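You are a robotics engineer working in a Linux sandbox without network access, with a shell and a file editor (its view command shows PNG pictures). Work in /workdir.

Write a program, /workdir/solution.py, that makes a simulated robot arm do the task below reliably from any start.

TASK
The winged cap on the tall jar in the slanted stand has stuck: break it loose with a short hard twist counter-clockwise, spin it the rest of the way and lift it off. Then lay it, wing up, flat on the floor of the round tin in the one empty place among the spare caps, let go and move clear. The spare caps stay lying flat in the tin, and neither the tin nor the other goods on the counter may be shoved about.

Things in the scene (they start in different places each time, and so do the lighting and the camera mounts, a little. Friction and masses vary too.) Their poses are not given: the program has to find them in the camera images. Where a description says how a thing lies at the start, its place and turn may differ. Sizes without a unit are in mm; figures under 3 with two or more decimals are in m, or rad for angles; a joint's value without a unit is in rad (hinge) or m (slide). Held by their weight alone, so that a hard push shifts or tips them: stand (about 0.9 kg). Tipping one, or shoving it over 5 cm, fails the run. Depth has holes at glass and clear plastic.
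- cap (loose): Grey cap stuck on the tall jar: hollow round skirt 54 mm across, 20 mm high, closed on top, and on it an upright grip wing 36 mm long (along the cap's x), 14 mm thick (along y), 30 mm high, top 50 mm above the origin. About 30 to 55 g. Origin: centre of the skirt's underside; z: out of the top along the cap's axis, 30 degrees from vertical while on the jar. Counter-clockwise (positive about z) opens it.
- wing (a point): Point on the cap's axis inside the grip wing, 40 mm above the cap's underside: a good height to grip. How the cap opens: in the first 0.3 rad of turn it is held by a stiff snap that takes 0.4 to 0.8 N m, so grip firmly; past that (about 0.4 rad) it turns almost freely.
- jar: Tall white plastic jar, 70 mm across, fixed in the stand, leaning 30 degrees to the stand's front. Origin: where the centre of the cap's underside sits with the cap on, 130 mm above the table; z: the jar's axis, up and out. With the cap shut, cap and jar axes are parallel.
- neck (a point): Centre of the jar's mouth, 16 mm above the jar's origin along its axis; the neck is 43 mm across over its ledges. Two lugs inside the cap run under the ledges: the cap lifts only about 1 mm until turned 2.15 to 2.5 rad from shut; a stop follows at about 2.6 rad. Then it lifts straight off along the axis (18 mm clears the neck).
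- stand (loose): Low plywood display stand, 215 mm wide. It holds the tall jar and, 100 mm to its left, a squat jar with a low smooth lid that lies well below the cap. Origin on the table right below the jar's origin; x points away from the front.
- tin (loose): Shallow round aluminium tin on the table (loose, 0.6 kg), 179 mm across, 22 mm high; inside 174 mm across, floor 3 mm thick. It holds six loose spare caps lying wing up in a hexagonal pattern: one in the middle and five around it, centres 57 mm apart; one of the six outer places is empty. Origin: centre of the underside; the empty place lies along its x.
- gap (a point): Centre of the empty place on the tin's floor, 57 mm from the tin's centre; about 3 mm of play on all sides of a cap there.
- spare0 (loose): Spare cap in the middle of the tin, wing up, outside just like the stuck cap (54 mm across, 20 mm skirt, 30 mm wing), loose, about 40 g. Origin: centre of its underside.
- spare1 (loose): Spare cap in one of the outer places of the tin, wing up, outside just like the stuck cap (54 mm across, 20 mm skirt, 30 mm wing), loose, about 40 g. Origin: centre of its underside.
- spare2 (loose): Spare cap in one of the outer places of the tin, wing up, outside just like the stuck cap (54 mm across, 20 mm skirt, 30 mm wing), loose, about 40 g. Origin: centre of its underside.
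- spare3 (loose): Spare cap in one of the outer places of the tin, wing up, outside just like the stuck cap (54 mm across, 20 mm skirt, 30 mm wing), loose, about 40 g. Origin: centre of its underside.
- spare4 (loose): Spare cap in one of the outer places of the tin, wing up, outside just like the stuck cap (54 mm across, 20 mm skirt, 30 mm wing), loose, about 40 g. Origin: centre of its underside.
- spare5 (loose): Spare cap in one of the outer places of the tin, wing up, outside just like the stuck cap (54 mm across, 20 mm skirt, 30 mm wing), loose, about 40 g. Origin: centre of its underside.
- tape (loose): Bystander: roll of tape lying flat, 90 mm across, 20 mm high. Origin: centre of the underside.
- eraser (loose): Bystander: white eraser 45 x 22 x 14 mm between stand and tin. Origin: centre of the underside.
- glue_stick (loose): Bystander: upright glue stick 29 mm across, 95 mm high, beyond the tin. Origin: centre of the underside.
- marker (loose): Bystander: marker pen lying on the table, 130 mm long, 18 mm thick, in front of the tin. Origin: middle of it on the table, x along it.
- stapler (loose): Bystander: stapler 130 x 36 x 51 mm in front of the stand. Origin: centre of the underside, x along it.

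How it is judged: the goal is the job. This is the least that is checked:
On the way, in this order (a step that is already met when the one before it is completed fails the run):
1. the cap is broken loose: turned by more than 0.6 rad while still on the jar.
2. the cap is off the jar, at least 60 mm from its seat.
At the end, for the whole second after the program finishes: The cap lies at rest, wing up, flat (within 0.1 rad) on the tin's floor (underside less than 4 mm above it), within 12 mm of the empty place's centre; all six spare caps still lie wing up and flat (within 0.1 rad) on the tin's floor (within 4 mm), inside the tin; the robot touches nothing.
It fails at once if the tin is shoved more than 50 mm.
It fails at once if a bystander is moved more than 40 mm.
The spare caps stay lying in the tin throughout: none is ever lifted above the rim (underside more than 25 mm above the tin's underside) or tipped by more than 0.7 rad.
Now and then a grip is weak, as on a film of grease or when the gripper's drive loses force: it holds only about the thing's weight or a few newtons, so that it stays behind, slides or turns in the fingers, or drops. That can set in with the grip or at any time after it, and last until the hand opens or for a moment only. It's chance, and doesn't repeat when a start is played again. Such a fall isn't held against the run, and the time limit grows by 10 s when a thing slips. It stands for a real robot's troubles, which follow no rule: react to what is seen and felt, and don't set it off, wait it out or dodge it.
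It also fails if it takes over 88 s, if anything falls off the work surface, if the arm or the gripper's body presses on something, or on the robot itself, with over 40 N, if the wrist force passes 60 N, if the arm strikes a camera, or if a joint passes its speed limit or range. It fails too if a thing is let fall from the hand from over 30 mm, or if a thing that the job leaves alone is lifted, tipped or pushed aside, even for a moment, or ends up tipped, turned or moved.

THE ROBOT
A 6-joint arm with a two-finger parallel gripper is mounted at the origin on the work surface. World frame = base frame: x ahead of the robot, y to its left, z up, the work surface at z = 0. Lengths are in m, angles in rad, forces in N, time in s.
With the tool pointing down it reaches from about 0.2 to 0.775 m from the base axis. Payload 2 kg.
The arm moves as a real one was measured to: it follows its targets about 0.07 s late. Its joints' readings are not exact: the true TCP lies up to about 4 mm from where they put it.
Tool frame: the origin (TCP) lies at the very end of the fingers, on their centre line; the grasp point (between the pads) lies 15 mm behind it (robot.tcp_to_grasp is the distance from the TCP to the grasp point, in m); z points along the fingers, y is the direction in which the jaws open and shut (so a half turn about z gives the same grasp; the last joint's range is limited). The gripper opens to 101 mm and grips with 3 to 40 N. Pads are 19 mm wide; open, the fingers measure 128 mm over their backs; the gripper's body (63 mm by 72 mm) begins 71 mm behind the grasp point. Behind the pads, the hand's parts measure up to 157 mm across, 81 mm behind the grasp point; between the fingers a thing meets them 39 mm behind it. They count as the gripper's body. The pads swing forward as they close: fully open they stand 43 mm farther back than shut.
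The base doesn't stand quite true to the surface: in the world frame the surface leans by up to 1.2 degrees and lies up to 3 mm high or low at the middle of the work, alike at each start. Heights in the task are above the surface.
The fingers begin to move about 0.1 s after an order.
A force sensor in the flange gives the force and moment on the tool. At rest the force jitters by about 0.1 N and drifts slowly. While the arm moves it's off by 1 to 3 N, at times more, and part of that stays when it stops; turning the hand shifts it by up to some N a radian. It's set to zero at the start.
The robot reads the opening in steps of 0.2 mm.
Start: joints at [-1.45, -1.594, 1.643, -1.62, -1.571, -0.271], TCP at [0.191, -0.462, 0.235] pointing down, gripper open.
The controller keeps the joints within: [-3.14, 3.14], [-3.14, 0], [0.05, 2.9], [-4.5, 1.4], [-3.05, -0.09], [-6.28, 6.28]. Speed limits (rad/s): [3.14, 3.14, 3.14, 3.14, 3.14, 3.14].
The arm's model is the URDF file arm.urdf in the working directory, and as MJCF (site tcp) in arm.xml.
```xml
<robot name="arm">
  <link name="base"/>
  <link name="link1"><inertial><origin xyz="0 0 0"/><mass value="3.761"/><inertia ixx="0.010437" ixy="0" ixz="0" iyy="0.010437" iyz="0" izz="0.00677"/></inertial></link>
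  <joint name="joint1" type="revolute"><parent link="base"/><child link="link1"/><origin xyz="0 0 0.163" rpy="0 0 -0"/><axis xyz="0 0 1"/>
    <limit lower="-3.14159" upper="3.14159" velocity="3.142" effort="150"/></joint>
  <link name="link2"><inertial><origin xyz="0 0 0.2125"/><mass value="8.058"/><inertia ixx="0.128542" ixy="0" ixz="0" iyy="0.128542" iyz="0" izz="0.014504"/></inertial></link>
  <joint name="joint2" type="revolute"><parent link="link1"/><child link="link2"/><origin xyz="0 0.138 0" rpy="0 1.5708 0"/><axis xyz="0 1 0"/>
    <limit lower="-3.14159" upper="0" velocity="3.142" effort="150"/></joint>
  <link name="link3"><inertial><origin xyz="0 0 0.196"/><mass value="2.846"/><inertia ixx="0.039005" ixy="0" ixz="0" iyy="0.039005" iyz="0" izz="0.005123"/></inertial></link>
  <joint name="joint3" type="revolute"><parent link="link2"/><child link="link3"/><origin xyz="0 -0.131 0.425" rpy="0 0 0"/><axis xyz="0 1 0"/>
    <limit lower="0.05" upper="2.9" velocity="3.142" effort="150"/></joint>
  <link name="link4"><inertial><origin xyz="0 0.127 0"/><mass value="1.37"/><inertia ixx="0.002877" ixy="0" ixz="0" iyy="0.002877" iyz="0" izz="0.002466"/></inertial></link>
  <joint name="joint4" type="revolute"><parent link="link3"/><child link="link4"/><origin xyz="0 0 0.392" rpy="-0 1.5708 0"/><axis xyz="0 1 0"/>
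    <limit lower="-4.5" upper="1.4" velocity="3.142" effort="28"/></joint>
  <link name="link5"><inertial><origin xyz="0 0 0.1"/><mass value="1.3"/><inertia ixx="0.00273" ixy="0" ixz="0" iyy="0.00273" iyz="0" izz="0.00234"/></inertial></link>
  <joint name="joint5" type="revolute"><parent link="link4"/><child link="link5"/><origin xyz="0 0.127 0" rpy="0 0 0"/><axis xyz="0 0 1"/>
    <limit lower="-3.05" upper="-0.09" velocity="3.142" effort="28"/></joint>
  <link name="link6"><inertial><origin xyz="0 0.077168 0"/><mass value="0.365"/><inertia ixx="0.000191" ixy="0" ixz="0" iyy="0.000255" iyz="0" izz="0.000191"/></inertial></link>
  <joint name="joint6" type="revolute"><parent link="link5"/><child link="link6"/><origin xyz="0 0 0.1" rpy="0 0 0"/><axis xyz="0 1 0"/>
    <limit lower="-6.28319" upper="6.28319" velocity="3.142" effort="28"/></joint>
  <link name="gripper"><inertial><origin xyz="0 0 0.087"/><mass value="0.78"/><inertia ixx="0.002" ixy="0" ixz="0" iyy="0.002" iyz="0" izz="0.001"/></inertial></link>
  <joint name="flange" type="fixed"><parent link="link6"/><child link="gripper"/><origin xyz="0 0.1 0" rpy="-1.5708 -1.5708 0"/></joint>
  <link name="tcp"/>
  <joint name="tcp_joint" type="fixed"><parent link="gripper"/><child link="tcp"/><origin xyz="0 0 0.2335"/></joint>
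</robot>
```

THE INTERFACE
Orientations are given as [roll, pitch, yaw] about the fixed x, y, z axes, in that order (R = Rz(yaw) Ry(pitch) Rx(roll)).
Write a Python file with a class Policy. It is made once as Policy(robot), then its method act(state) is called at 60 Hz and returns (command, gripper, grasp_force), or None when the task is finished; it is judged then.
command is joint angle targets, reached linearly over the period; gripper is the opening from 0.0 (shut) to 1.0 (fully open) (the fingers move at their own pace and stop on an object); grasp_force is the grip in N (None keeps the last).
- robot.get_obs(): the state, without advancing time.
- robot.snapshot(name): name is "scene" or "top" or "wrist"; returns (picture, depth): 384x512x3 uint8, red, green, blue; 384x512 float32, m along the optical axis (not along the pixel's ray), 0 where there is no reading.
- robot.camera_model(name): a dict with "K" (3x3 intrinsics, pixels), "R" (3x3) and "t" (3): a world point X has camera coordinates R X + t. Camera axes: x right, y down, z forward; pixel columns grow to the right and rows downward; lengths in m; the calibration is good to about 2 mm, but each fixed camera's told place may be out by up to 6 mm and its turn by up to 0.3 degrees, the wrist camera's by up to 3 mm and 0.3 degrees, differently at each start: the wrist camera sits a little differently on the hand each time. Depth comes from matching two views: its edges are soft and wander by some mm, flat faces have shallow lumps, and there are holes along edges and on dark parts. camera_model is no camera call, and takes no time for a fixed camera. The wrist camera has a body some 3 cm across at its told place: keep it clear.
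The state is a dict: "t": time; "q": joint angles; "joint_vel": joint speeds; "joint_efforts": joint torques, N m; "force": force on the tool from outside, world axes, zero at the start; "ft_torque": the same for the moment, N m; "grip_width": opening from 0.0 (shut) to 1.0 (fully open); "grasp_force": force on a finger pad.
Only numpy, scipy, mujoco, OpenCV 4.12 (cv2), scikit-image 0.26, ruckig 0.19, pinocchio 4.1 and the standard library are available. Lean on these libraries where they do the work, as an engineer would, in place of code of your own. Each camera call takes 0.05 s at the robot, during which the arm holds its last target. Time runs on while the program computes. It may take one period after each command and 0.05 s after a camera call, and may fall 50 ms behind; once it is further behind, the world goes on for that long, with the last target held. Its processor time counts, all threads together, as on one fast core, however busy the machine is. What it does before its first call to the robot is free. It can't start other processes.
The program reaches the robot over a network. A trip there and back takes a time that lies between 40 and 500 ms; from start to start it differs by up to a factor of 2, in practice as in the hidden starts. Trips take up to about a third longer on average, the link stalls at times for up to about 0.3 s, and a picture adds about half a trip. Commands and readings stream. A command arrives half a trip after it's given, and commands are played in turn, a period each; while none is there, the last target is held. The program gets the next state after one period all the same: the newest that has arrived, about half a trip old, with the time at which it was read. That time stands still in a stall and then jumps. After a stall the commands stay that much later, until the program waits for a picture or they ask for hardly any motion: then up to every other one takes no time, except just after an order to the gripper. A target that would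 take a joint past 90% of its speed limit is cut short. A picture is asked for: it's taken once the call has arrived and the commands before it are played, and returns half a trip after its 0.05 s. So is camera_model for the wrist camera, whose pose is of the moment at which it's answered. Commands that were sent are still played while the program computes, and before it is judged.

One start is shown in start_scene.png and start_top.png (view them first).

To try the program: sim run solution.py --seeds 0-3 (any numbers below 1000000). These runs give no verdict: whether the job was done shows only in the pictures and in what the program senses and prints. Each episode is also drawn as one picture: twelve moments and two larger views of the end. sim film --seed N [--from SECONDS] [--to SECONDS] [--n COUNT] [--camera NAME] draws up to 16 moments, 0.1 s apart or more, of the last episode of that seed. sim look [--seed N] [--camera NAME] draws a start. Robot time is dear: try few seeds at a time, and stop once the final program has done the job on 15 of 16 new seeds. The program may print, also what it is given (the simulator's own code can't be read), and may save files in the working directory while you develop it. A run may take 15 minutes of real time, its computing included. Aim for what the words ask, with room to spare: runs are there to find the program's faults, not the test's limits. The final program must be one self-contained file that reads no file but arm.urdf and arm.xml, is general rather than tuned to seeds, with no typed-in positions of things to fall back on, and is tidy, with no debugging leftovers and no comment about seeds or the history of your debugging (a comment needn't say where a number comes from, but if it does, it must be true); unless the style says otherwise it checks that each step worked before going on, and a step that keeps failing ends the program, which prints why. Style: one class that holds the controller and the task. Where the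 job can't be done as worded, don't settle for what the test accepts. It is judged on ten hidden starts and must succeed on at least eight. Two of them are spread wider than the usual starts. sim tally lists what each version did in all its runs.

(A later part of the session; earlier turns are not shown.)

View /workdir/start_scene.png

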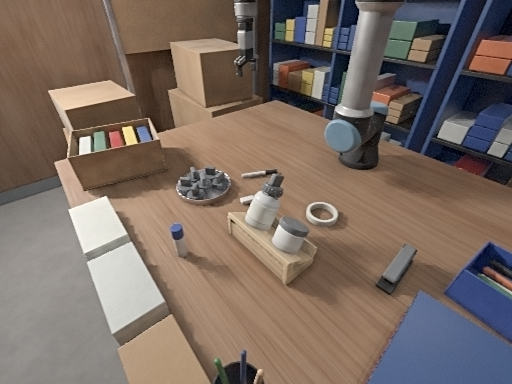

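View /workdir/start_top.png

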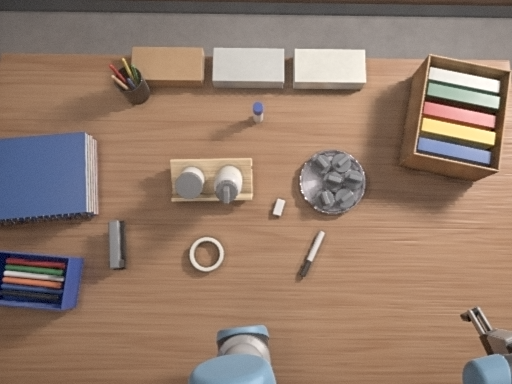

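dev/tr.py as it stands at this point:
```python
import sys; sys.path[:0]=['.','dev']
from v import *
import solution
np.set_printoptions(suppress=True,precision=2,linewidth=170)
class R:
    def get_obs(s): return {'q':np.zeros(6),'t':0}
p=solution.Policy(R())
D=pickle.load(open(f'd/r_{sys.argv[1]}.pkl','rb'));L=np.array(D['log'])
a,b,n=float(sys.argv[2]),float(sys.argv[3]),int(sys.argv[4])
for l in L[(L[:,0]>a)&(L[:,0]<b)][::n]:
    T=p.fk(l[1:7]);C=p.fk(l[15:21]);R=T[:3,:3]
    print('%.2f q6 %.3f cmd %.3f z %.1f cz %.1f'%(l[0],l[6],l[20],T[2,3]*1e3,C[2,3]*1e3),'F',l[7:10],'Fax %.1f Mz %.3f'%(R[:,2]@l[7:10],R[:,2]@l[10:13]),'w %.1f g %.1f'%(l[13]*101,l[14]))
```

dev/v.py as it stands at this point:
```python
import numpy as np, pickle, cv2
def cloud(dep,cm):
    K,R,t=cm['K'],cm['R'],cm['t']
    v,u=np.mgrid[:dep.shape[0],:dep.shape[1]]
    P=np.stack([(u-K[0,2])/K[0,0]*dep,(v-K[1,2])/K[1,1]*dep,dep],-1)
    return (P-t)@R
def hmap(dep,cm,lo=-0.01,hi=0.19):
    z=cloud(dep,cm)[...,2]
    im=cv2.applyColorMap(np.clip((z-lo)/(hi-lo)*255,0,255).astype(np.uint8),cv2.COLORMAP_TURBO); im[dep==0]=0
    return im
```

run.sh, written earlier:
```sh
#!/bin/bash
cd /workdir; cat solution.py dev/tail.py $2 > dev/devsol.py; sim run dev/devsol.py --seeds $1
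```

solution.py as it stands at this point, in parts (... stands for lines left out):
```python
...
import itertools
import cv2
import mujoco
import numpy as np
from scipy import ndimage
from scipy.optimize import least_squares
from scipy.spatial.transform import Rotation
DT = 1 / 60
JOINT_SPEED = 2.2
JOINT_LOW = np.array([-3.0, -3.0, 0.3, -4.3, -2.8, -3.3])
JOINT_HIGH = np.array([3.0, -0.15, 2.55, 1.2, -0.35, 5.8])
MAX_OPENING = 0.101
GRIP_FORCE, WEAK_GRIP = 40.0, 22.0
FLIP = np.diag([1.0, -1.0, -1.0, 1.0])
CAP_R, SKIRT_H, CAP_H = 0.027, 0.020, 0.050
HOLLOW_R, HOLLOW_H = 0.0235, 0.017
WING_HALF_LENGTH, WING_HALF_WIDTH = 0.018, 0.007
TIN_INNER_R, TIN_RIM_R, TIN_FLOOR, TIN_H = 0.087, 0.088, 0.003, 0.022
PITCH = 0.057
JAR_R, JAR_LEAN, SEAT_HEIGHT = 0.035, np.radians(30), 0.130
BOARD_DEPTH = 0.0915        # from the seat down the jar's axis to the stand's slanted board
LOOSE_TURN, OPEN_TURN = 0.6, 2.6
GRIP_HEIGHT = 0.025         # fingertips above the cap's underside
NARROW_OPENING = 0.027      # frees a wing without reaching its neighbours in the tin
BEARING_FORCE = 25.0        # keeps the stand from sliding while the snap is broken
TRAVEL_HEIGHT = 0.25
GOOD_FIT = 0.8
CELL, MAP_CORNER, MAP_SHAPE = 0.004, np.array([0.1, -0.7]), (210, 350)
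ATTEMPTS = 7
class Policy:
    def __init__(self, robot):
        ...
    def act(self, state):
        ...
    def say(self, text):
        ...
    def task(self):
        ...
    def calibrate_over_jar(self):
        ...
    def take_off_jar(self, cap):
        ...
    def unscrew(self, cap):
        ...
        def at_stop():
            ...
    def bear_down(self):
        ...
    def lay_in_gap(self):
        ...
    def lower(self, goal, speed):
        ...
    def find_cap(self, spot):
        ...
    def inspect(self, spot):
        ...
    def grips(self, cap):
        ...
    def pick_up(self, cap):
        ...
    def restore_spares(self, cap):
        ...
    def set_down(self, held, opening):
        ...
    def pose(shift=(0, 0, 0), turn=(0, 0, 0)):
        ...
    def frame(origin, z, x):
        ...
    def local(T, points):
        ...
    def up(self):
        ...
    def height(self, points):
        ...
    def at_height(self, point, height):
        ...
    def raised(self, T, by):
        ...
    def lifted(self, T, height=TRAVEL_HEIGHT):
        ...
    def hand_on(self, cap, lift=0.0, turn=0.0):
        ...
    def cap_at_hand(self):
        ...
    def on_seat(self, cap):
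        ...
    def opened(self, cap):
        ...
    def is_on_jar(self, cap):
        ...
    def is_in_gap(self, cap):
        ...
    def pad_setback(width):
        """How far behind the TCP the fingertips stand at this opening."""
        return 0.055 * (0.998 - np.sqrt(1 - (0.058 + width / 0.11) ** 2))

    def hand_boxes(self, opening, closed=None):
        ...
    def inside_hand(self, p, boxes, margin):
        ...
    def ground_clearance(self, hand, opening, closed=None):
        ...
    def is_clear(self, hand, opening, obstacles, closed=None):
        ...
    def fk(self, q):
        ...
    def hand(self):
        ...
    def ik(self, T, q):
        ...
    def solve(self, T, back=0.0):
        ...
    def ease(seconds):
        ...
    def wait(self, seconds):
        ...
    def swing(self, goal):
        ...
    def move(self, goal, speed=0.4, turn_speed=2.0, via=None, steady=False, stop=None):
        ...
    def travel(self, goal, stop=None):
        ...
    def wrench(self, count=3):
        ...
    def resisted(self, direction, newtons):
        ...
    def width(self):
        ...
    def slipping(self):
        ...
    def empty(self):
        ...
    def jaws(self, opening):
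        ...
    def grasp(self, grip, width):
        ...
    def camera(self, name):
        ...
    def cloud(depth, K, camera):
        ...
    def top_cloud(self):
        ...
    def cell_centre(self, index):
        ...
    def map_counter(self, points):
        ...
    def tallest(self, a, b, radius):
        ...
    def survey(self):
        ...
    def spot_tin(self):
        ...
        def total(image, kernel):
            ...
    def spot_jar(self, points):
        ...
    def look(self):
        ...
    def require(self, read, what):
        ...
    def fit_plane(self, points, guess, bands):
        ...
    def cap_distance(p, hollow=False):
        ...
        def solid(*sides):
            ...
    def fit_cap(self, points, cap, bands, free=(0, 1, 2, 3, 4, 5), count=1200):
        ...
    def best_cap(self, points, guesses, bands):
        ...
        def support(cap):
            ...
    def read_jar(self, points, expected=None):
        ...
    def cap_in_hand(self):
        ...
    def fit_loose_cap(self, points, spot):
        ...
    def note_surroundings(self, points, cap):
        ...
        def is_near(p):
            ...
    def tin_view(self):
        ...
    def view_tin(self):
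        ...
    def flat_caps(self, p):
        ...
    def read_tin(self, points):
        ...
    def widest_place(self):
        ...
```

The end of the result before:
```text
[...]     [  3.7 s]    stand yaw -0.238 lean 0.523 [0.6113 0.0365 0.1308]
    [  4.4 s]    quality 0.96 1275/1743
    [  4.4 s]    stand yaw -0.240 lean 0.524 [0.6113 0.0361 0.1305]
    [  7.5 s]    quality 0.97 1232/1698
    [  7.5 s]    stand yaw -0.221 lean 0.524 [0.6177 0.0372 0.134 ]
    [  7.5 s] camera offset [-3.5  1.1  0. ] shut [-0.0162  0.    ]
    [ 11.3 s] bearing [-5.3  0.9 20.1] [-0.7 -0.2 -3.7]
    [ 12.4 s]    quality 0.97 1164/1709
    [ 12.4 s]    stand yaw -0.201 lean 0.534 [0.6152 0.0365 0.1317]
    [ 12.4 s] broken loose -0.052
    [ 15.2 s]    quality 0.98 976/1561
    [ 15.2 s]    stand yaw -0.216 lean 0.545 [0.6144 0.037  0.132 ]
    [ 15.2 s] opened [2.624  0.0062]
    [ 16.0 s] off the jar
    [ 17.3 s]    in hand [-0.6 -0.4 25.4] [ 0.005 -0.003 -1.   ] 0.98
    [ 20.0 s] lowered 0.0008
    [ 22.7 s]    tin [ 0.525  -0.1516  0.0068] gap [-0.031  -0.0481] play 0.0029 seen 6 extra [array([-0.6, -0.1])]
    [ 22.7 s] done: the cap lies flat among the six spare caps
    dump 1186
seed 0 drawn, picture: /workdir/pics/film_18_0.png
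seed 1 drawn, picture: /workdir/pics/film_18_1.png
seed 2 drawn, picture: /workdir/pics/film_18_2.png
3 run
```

```bash
cd /workdir; python - <<'E'
s=open('solution.py').read()
s=s.replace("(0.058 + width / 0.11) ** 2))","(0.058 + min(width, MAX_OPENING) / 0.11) ** 2))")
open('solution.py','w').write(s)
E
cat > dev/drop.py <<'E'


_B2 = Policy
class Policy(_B2):
    _t0 = None
    def say(s, t):
        if t == 'off the jar' and s._t0 is None:
            k = int(abs(s._D['cm_top']['t'][0]) * 1e5 % 10000)
            s._t0 = s.state['t'] + 0.25 + 0.8 * np.random.default_rng(k).random(); print('inject at', s._t0)
        super().say(t)
    def act(s, st):
        out = super().act(st)
        if out is not None and s._t0 and s._t0 < st['t'] < s._t0 + 0.15: out = (out[0], 0.2, out[2])
        return out
E
dev/run.sh 3-4 dev/drop.py | grep -v -e quality -e 'stand yaw'
```

```text
seed 3: ran (45.43 s, 0.31 s of it while the program computed)
  peaks (forces smoothed over 0.04 s; joint_speed as a share of its limit): {'wrist_N': 46.14, 'joint_speed': 0.71}
  printed:
    [  1.6 s]    tin [ 0.6018 -0.2198  0.0085] gap [-0.0571  0.0022] play 0.0029 seen 6 extra []
    [  1.6 s]    strange 955
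    [  7.5 s] camera offset [-1.3  0.2  0. ] shut [-0.0448  0.0006]
    [ 11.3 s] bearing [-5.6 -0.3 20. ] [-0.7 -0.4 -3.6]
    [ 12.4 s] broken loose -0.040
    [ 15.2 s] opened [2.6334 0.0068]
    inject at 16.85336867054212
    [ 15.9 s] off the jar
    [ 17.3 s] the cap has left the hand
    [ 17.3 s] searching for the cap
    [ 18.9 s] spots [[0.463, -0.343, 0.041]] [155]
    [ 20.2 s] picking up the cap at [ 0.456 -0.352  0.045], tilted 2.18 rad
    [ 20.2 s] grip width 0.054 angle 1.31 tool [-0.44 -0.64 -0.63]
    [ 25.5 s] set down at [ 0.388 -0.412  0.017] tool [ 0.83 -0.11 -0.54] cap [ 0.3  -0.01  0.95]
    [ 32.8 s] picking up the cap at [ 0.382 -0.411  0.011], tilted 0.00 rad
    [ 32.8 s] grip width 0.014 angle 0.00 tool [ 0.   -0.02 -1.  ]
    [ 38.6 s]    in hand [-0.1 -0.2 24.8] [ 0.007  0.002 -1.   ] 0.98
    [ 41.3 s] lowered 0.0003
    [ 43.9 s]    tin [ 0.6032 -0.2196  0.0085] gap [-0.0571  0.0025] play 0.0028 seen 6 extra [array([0.1, 0.1])]
    [ 43.9 s] done: the cap lies flat among the six spare caps
    dump 2889
seed 4: ran (83.81 s, 0.95 s of it while the program computed)
  peaks (forces smoothed over 0.04 s; joint_speed as a share of its limit): {'wrist_N': 24.34, 'joint_speed': 0.73}
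  printed:
    [  1.7 s]    tin [ 0.5596 -0.1038  0.002 ] gap [-0.0492  0.0293] play 0.0027 seen 6 extra []
    [  1.7 s]    strange 932
    [  7.6 s] camera offset [-1.7  0.3  0. ] shut [0.0049 0.0008]
    [ 11.3 s] bearing [-6.6  1.2 19.8] [-0.8 -0.3 -3.6]
    [ 12.5 s] broken loose -0.026
    [ 15.3 s] opened [2.565  0.0067]
    inject at 16.439751113300463
    [ 16.0 s] off the jar
    [ 16.9 s] the cap has left the hand
    [ 16.9 s] searching for the cap
    [ 18.6 s] spots [[0.385, 0.095, 0.034]] [127, 20]
    [ 23.0 s] picking up the cap at [0.37 0.08 0.03], tilted 1.92 rad
    [ 23.0 s] grip width 0.054 angle 1.83 tool [-0.3   0.22 -0.93]
    [ 27.9 s] set down at [ 0.42   0.004 -0.001] tool [ 0.25  0.2  -0.95] cap [-0.63 -0.55 -0.55]
    [ 36.6 s] picking up the cap at [ 0.422 -0.002  0.034], tilted 2.19 rad
    [ 36.6 s] grip width 0.054 angle 1.83 tool [ 0.29  0.17 -0.94]
    [ 40.9 s] set down at [ 0.42   0.004 -0.001] tool [ 0.25  0.2  -0.95] cap [-0.63 -0.55 -0.55]
    [ 45.9 s] picking up the cap at [0.42  0.004 0.034], tilted 2.19 rad
    [ 45.9 s] grip width 0.054 angle 1.83 tool [ 0.27  0.21 -0.94]
    [ 50.1 s] set down at [ 0.42   0.004 -0.001] tool [ 0.25  0.2  -0.95] cap [-0.63 -0.55 -0.55]
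    [ 55.1 s] picking up the cap at [0.42  0.004 0.034], tilted 2.19 rad
    [ 55.1 s] grip width 0.054 angle 1.83 tool [ 0.26  0.21 -0.94]
    [ 59.5 s] set down at [ 0.42   0.004 -0.001] tool [ 0.25  0.2  -0.95] cap [-0.63 -0.55 -0.55]
    [ 64.5 s] picking up the cap at [0.42  0.005 0.034], tilted 2.19 rad
    [ 64.5 s] grip width 0.054 angle 1.83 tool [ 0.26  0.21 -0.94]
    [ 68.7 s] set down at [ 0.42   0.004 -0.001] tool [ 0.25  0.2  -0.95] cap [-0.63 -0.55 -0.55]
    [ 73.1 s] picking up the cap at [0.421 0.006 0.034], tilted 2.19 rad
    [ 73.1 s] grip width 0.054 angle 1.83 tool [ 0.26  0.22 -0.94]
    [ 77.5 s] set down at [ 0.42   0.004 -0.001] tool [ 0.25  0.2  -0.95] cap [-0.63 -0.55 -0.55]
    [ 82.2 s] giving up: the cap is not in its place after 7 attempts
    dump 1064
seed 3 drawn, picture: /workdir/pics/film_20_3.png
seed 4 drawn, picture: /workdir/pics/film_20_4.png
2 run
```

View /workdir/pics/film_20_3.png

```bash
cd /workdir; python dev/tr.py 2889 22 45 1 | awk '{print}' > /tmp/t; python - <<'E'
import pickle,numpy as np,cv2
D=pickle.load(open('d/r_2889.pkl','rb'));L=np.array(D['log'])
F=L[:,7:10];d=np.linalg.norm(F[30:]-F[:-30],axis=1)
for i in np.nonzero(d>12)[0][::6]: print(L[i+30,0].round(2),F[i+30].round(1),L[i+30,13:15].round(2))
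ims=[s[2][0] for s in D['snaps'] if s[1]>18 and s[0]=='wrist'][:2]
D=pickle.load(open('d/r_1064.pkl','rb'))
ims+=[s[2][0] for s in D['snaps'] if s[1]>18 and s[0]=='wrist'][:4]
for t,x in D['say']:
    if 18<t<42: print(round(t,1),x)
cv2.imwrite('d/a.png',np.vstack([np.hstack(ims[:3]),np.hstack(ims[3:])])[...,::-1])
E
```

View /workdir/d/a.png

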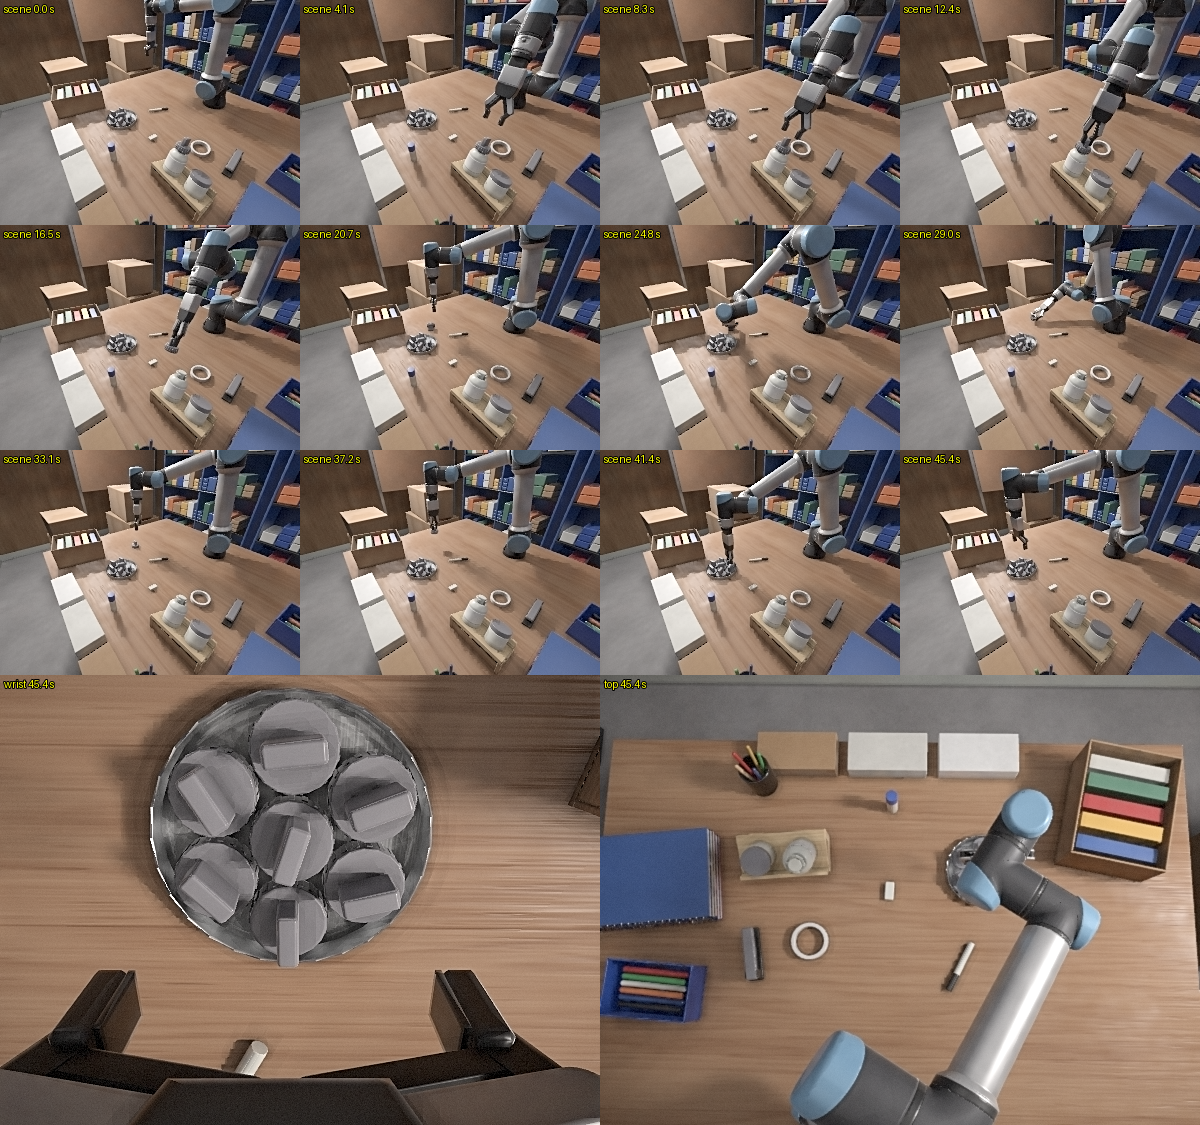

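```text
10.24 [-7.1 -4.1 12.8] [ 0.13 36.67]
10.34 [-8.5 -4.1 14.7] [ 0.13 36.95]
10.44 [-9.3 -3.8 16.2] [ 0.13 37.17]
11.72 [-0.1 -7.6 14.3] [ 0.13 36.64]
11.85 [ 0.9 -8.  15.2] [ 0.13 36.46]
11.98 [ 0.8 -7.5 15.7] [ 0.13 36.57]
12.08 [ 1.2 -6.6 10.2] [ 0.13 35.82]
12.24 [ 1.6 -2.3 -0.3] [ 0.13 34.52]
12.33 [ 1.7 -2.3 -1.7] [ 0.13 34.66]
12.62 [ 1.  -2.6 -1.1] [ 0.13 34.69]
12.72 [ 1.2 -2.3 -1.1] [ 0.13 34.69]
26.76 [-4.6  0.5 51.9] [ 0.53 45.01]
27.22 [-1.  -2.4 -0.9] [ 0.53 41.45]
27.32 [-2.3 -2.2 -0.4] [ 0.53 41.45]
18.6 spots [[0.385, 0.095, 0.034]] [127, 20]
20.5    quality 0.79 1072/1840
23.0    quality 0.84 1164/1833
23.0 picking up the cap at [0.37 0.08 0.03], tilted 1.92 rad
23.0 grip width 0.054 angle 1.83 tool [-0.3   0.22 -0.93]
27.9 set down at [ 0.42   0.004 -0.001] tool [ 0.25  0.2  -0.95] cap [-0.63 -0.55 -0.55]
36.6    quality 0.85 1530/1910
36.6 picking up the cap at [ 0.422 -0.002  0.034], tilted 2.19 rad
36.6 grip width 0.054 angle 1.83 tool [ 0.29  0.17 -0.94]
40.9 set down at [ 0.42   0.004 -0.001] tool [ 0.25  0.2  -0.95] cap [-0.63 -0.55 -0.55]
Traceback (most recent call last):
  File "/workdir/dev/tr.py", line 7, in <module>
    p=solution.Policy(R())
  File "/workdir/solution.py", line 52, in __init__
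    self.wrist_K, camera = self.camera("wrist")
                           ~~~~~~~~~~~^^^^^^^^^
  File "/workdir/solution.py", line 591, in camera
    told = self.robot.camera_model(name)
           ^^^^^^^^^^^^^^^^^^^^^^^
AttributeError: 'R' object has no attribute 'camera_model'
```

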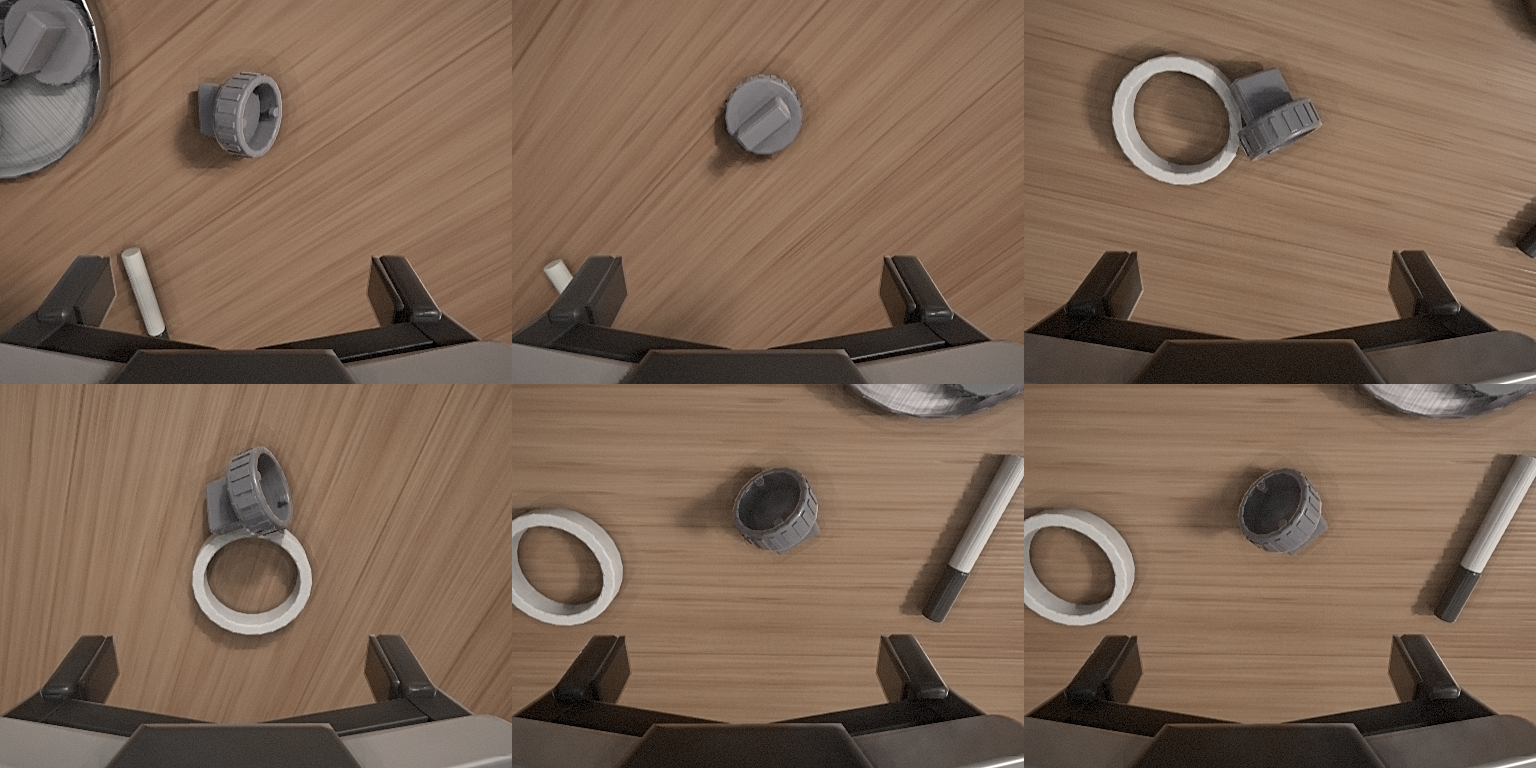

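```bash
cd /workdir; cat > dev/common.py <<'E'
import sys; sys.path[:0]=['.','dev']
from v import *
import solution,time
np.set_printoptions(suppress=True,precision=3,linewidth=170)
class R:
    def __init__(s,D): s.D=D; s.im=D['snaps'][0][2]
    def get_obs(s): return {'q':s.D['log'][0][1:7],'t':0,'grip_width':1.0,'grasp_force':0}
    def snapshot(s,n): return s.im
    def camera_model(s,n): return s.D['cm_'+n]
def load(nm):
    D=pickle.load(open(f'd/r_{nm}.pkl','rb'));p=solution.Policy(R(D));p.survey();return D,p
def run(g):
    try:
        while True: next(g)
    except StopIteration as e: return e.value
def look(p,D,i):
    n,t,im,q,he=D['snaps'][i];p.robot.im=im;p.q=q.copy();p.hand_eye=he.copy();L=np.array(D['log'])
    p.state['grip_width']=L[np.abs(L[:,0]-t).argmin(),13];return run(p.look())
E
cat > dev/tr.py <<'E'
from common import *
np.set_printoptions(precision=1)
D,p=load(sys.argv[1]);L=np.array(D['log'])
a,b,n=float(sys.argv[2]),float(sys.argv[3]),int(sys.argv[4])
for l in L[(L[:,0]>a)&(L[:,0]<b)][::n]:
    T=p.fk(l[1:7]);C=p.fk(l[15:21]);R=T[:3,:3]
    print('%.2f q6 %.3f cmd %.3f z %.1f cz %.1f'%(l[0],l[6],l[20],T[2,3]*1e3,C[2,3]*1e3),'F',l[7:10],'Fax %.1f Mz %.3f'%(R[:,2]@l[7:10],R[:,2]@l[10:13]),'w %.1f g %.1f'%(l[13]*101,l[14]))
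E
python dev/tr.py 2889 25.5 27.6 8
cat > dev/h.py <<'E'
from common import *
ims=[]
for nm,t0,spot in [('2889',20.2,[.463,-.343,.04]),('1064',23,[.385,.095,.03]),('1064',36.6,[.42,0,.03])]:
    D,p=load(nm);i=np.argmin([abs(s[1]-t0) for s in D['snaps']]);P=look(p,D,i)
    t=time.time();c=p.fit_loose_cap(P[p.height(P)>0.007],np.array(spot));print(time.time()-t,np.median(p.height(P)));L=p.local(c,P)
    I=np.zeros((600,400,3),np.uint8);r=np.hypot(L[:,0],L[:,1])
    u=(r*10000).astype(int);v=((0.055-L[:,2])*10000).astype(int);ok=(u<400)&(v>=0)&(v<600);I[v[ok],u[ok]]=255
    cv2.polylines(I,[np.array([[0,50],[180,50],[180,350],[270,350],[270,550],[235,550],[235,380],[0,380]])],False,(0,0,255));ims.append(I)
cv2.imwrite('d/a.png',np.hstack(ims))
E
OMP_NUM_THREADS=1 python dev/h.py
```

View /workdir/d/a.png

```text
25.51 q6 1.817 cmd 1.817 z 74.2 cz 78.6 F [-0.4 -1.9 -1.5] Fax 2.4 Mz -0.020 w 53.3 g 40.3
25.64 q6 1.817 cmd 1.818 z 78.4 cz 103.6 F [ 0.5 -1.8 -1.7] Fax 2.1 Mz -0.030 w 53.3 g 40.3
25.77 q6 1.817 cmd 1.820 z 89.7 cz 143.3 F [-0.3 -1.5 -5.1] Fax 4.3 Mz -0.014 w 53.3 g 40.4
25.91 q6 1.820 cmd 1.820 z 131.9 cz 146.4 F [ 0.5 -2.2  1.2] Fax 0.4 Mz -0.015 w 53.3 g 40.4
26.05 q6 1.820 cmd 1.819 z 147.0 cz 138.7 F [-0.  -1.7 -1.8] Fax 2.2 Mz -0.026 w 53.3 g 40.4
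26.18 q6 1.820 cmd 1.816 z 141.8 cz 115.7 F [ 2.3 -0.8 -0.6] Fax -0.1 Mz -0.020 w 53.3 g 40.4
26.31 q6 1.817 cmd 1.809 z 123.4 cz 79.2 F [ 3.1 -1.1 -1.3] Fax 0.1 Mz -0.022 w 53.3 g 40.4
26.44 q6 1.811 cmd 1.800 z 90.1 cz 40.8 F [ 1.5 -0.4 -1.3] Fax 0.6 Mz -0.020 w 53.3 g 40.4
26.57 q6 1.803 cmd 1.789 z 50.8 cz 17.2 F [-0.5 -2.8 -0.4] Fax 1.2 Mz -0.031 w 53.3 g 40.4
26.71 q6 1.792 cmd 1.777 z 21.6 cz 20.0 F [-0.1  3.3 25.8] Fax -25.7 Mz -0.029 w 53.3 g 44.2
26.84 q6 1.781 cmd 1.766 z 18.8 cz 47.8 F [-2.8 -3.7  8. ] Fax -8.5 Mz -0.011 w 53.3 g 42.0
26.97 q6 1.770 cmd 1.758 z 35.6 cz 87.0 F [-0.5 -2.1 -2.6] Fax 2.0 Mz 0.004 w 53.3 g 41.4
27.11 q6 1.760 cmd 1.751 z 72.8 cz 121.6 F [ 0.4 -2.6 -2.7] Fax 2.3 Mz 0.005 w 53.3 g 41.4
27.24 q6 1.753 cmd 1.748 z 109.9 cz 142.0 F [-1.6 -0.9 -1.8] Fax 0.1 Mz 0.013 w 53.3 g 41.5
27.38 q6 1.749 cmd 1.747 z 135.8 cz 148.0 F [-1.7 -1.8  0. ] Fax -1.3 Mz 0.014 w 53.3 g 41.5
27.51 q6 1.747 cmd 1.747 z 146.5 cz 141.5 F [-1.4 -2.2 -0.7] Fax -0.6 Mz 0.007 w 53.3 g 41.5
[  0.0 s]    quality 0.85 1379/1663
0.12086176872253418 -0.005159591822010232
[  0.0 s]    quality 0.84 1164/1834
0.12615370750427246 -0.0004262322923889832
[  0.0 s]    quality 0.85 1530/1915
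0.12616395950317383 -0.00022606259557641644
```

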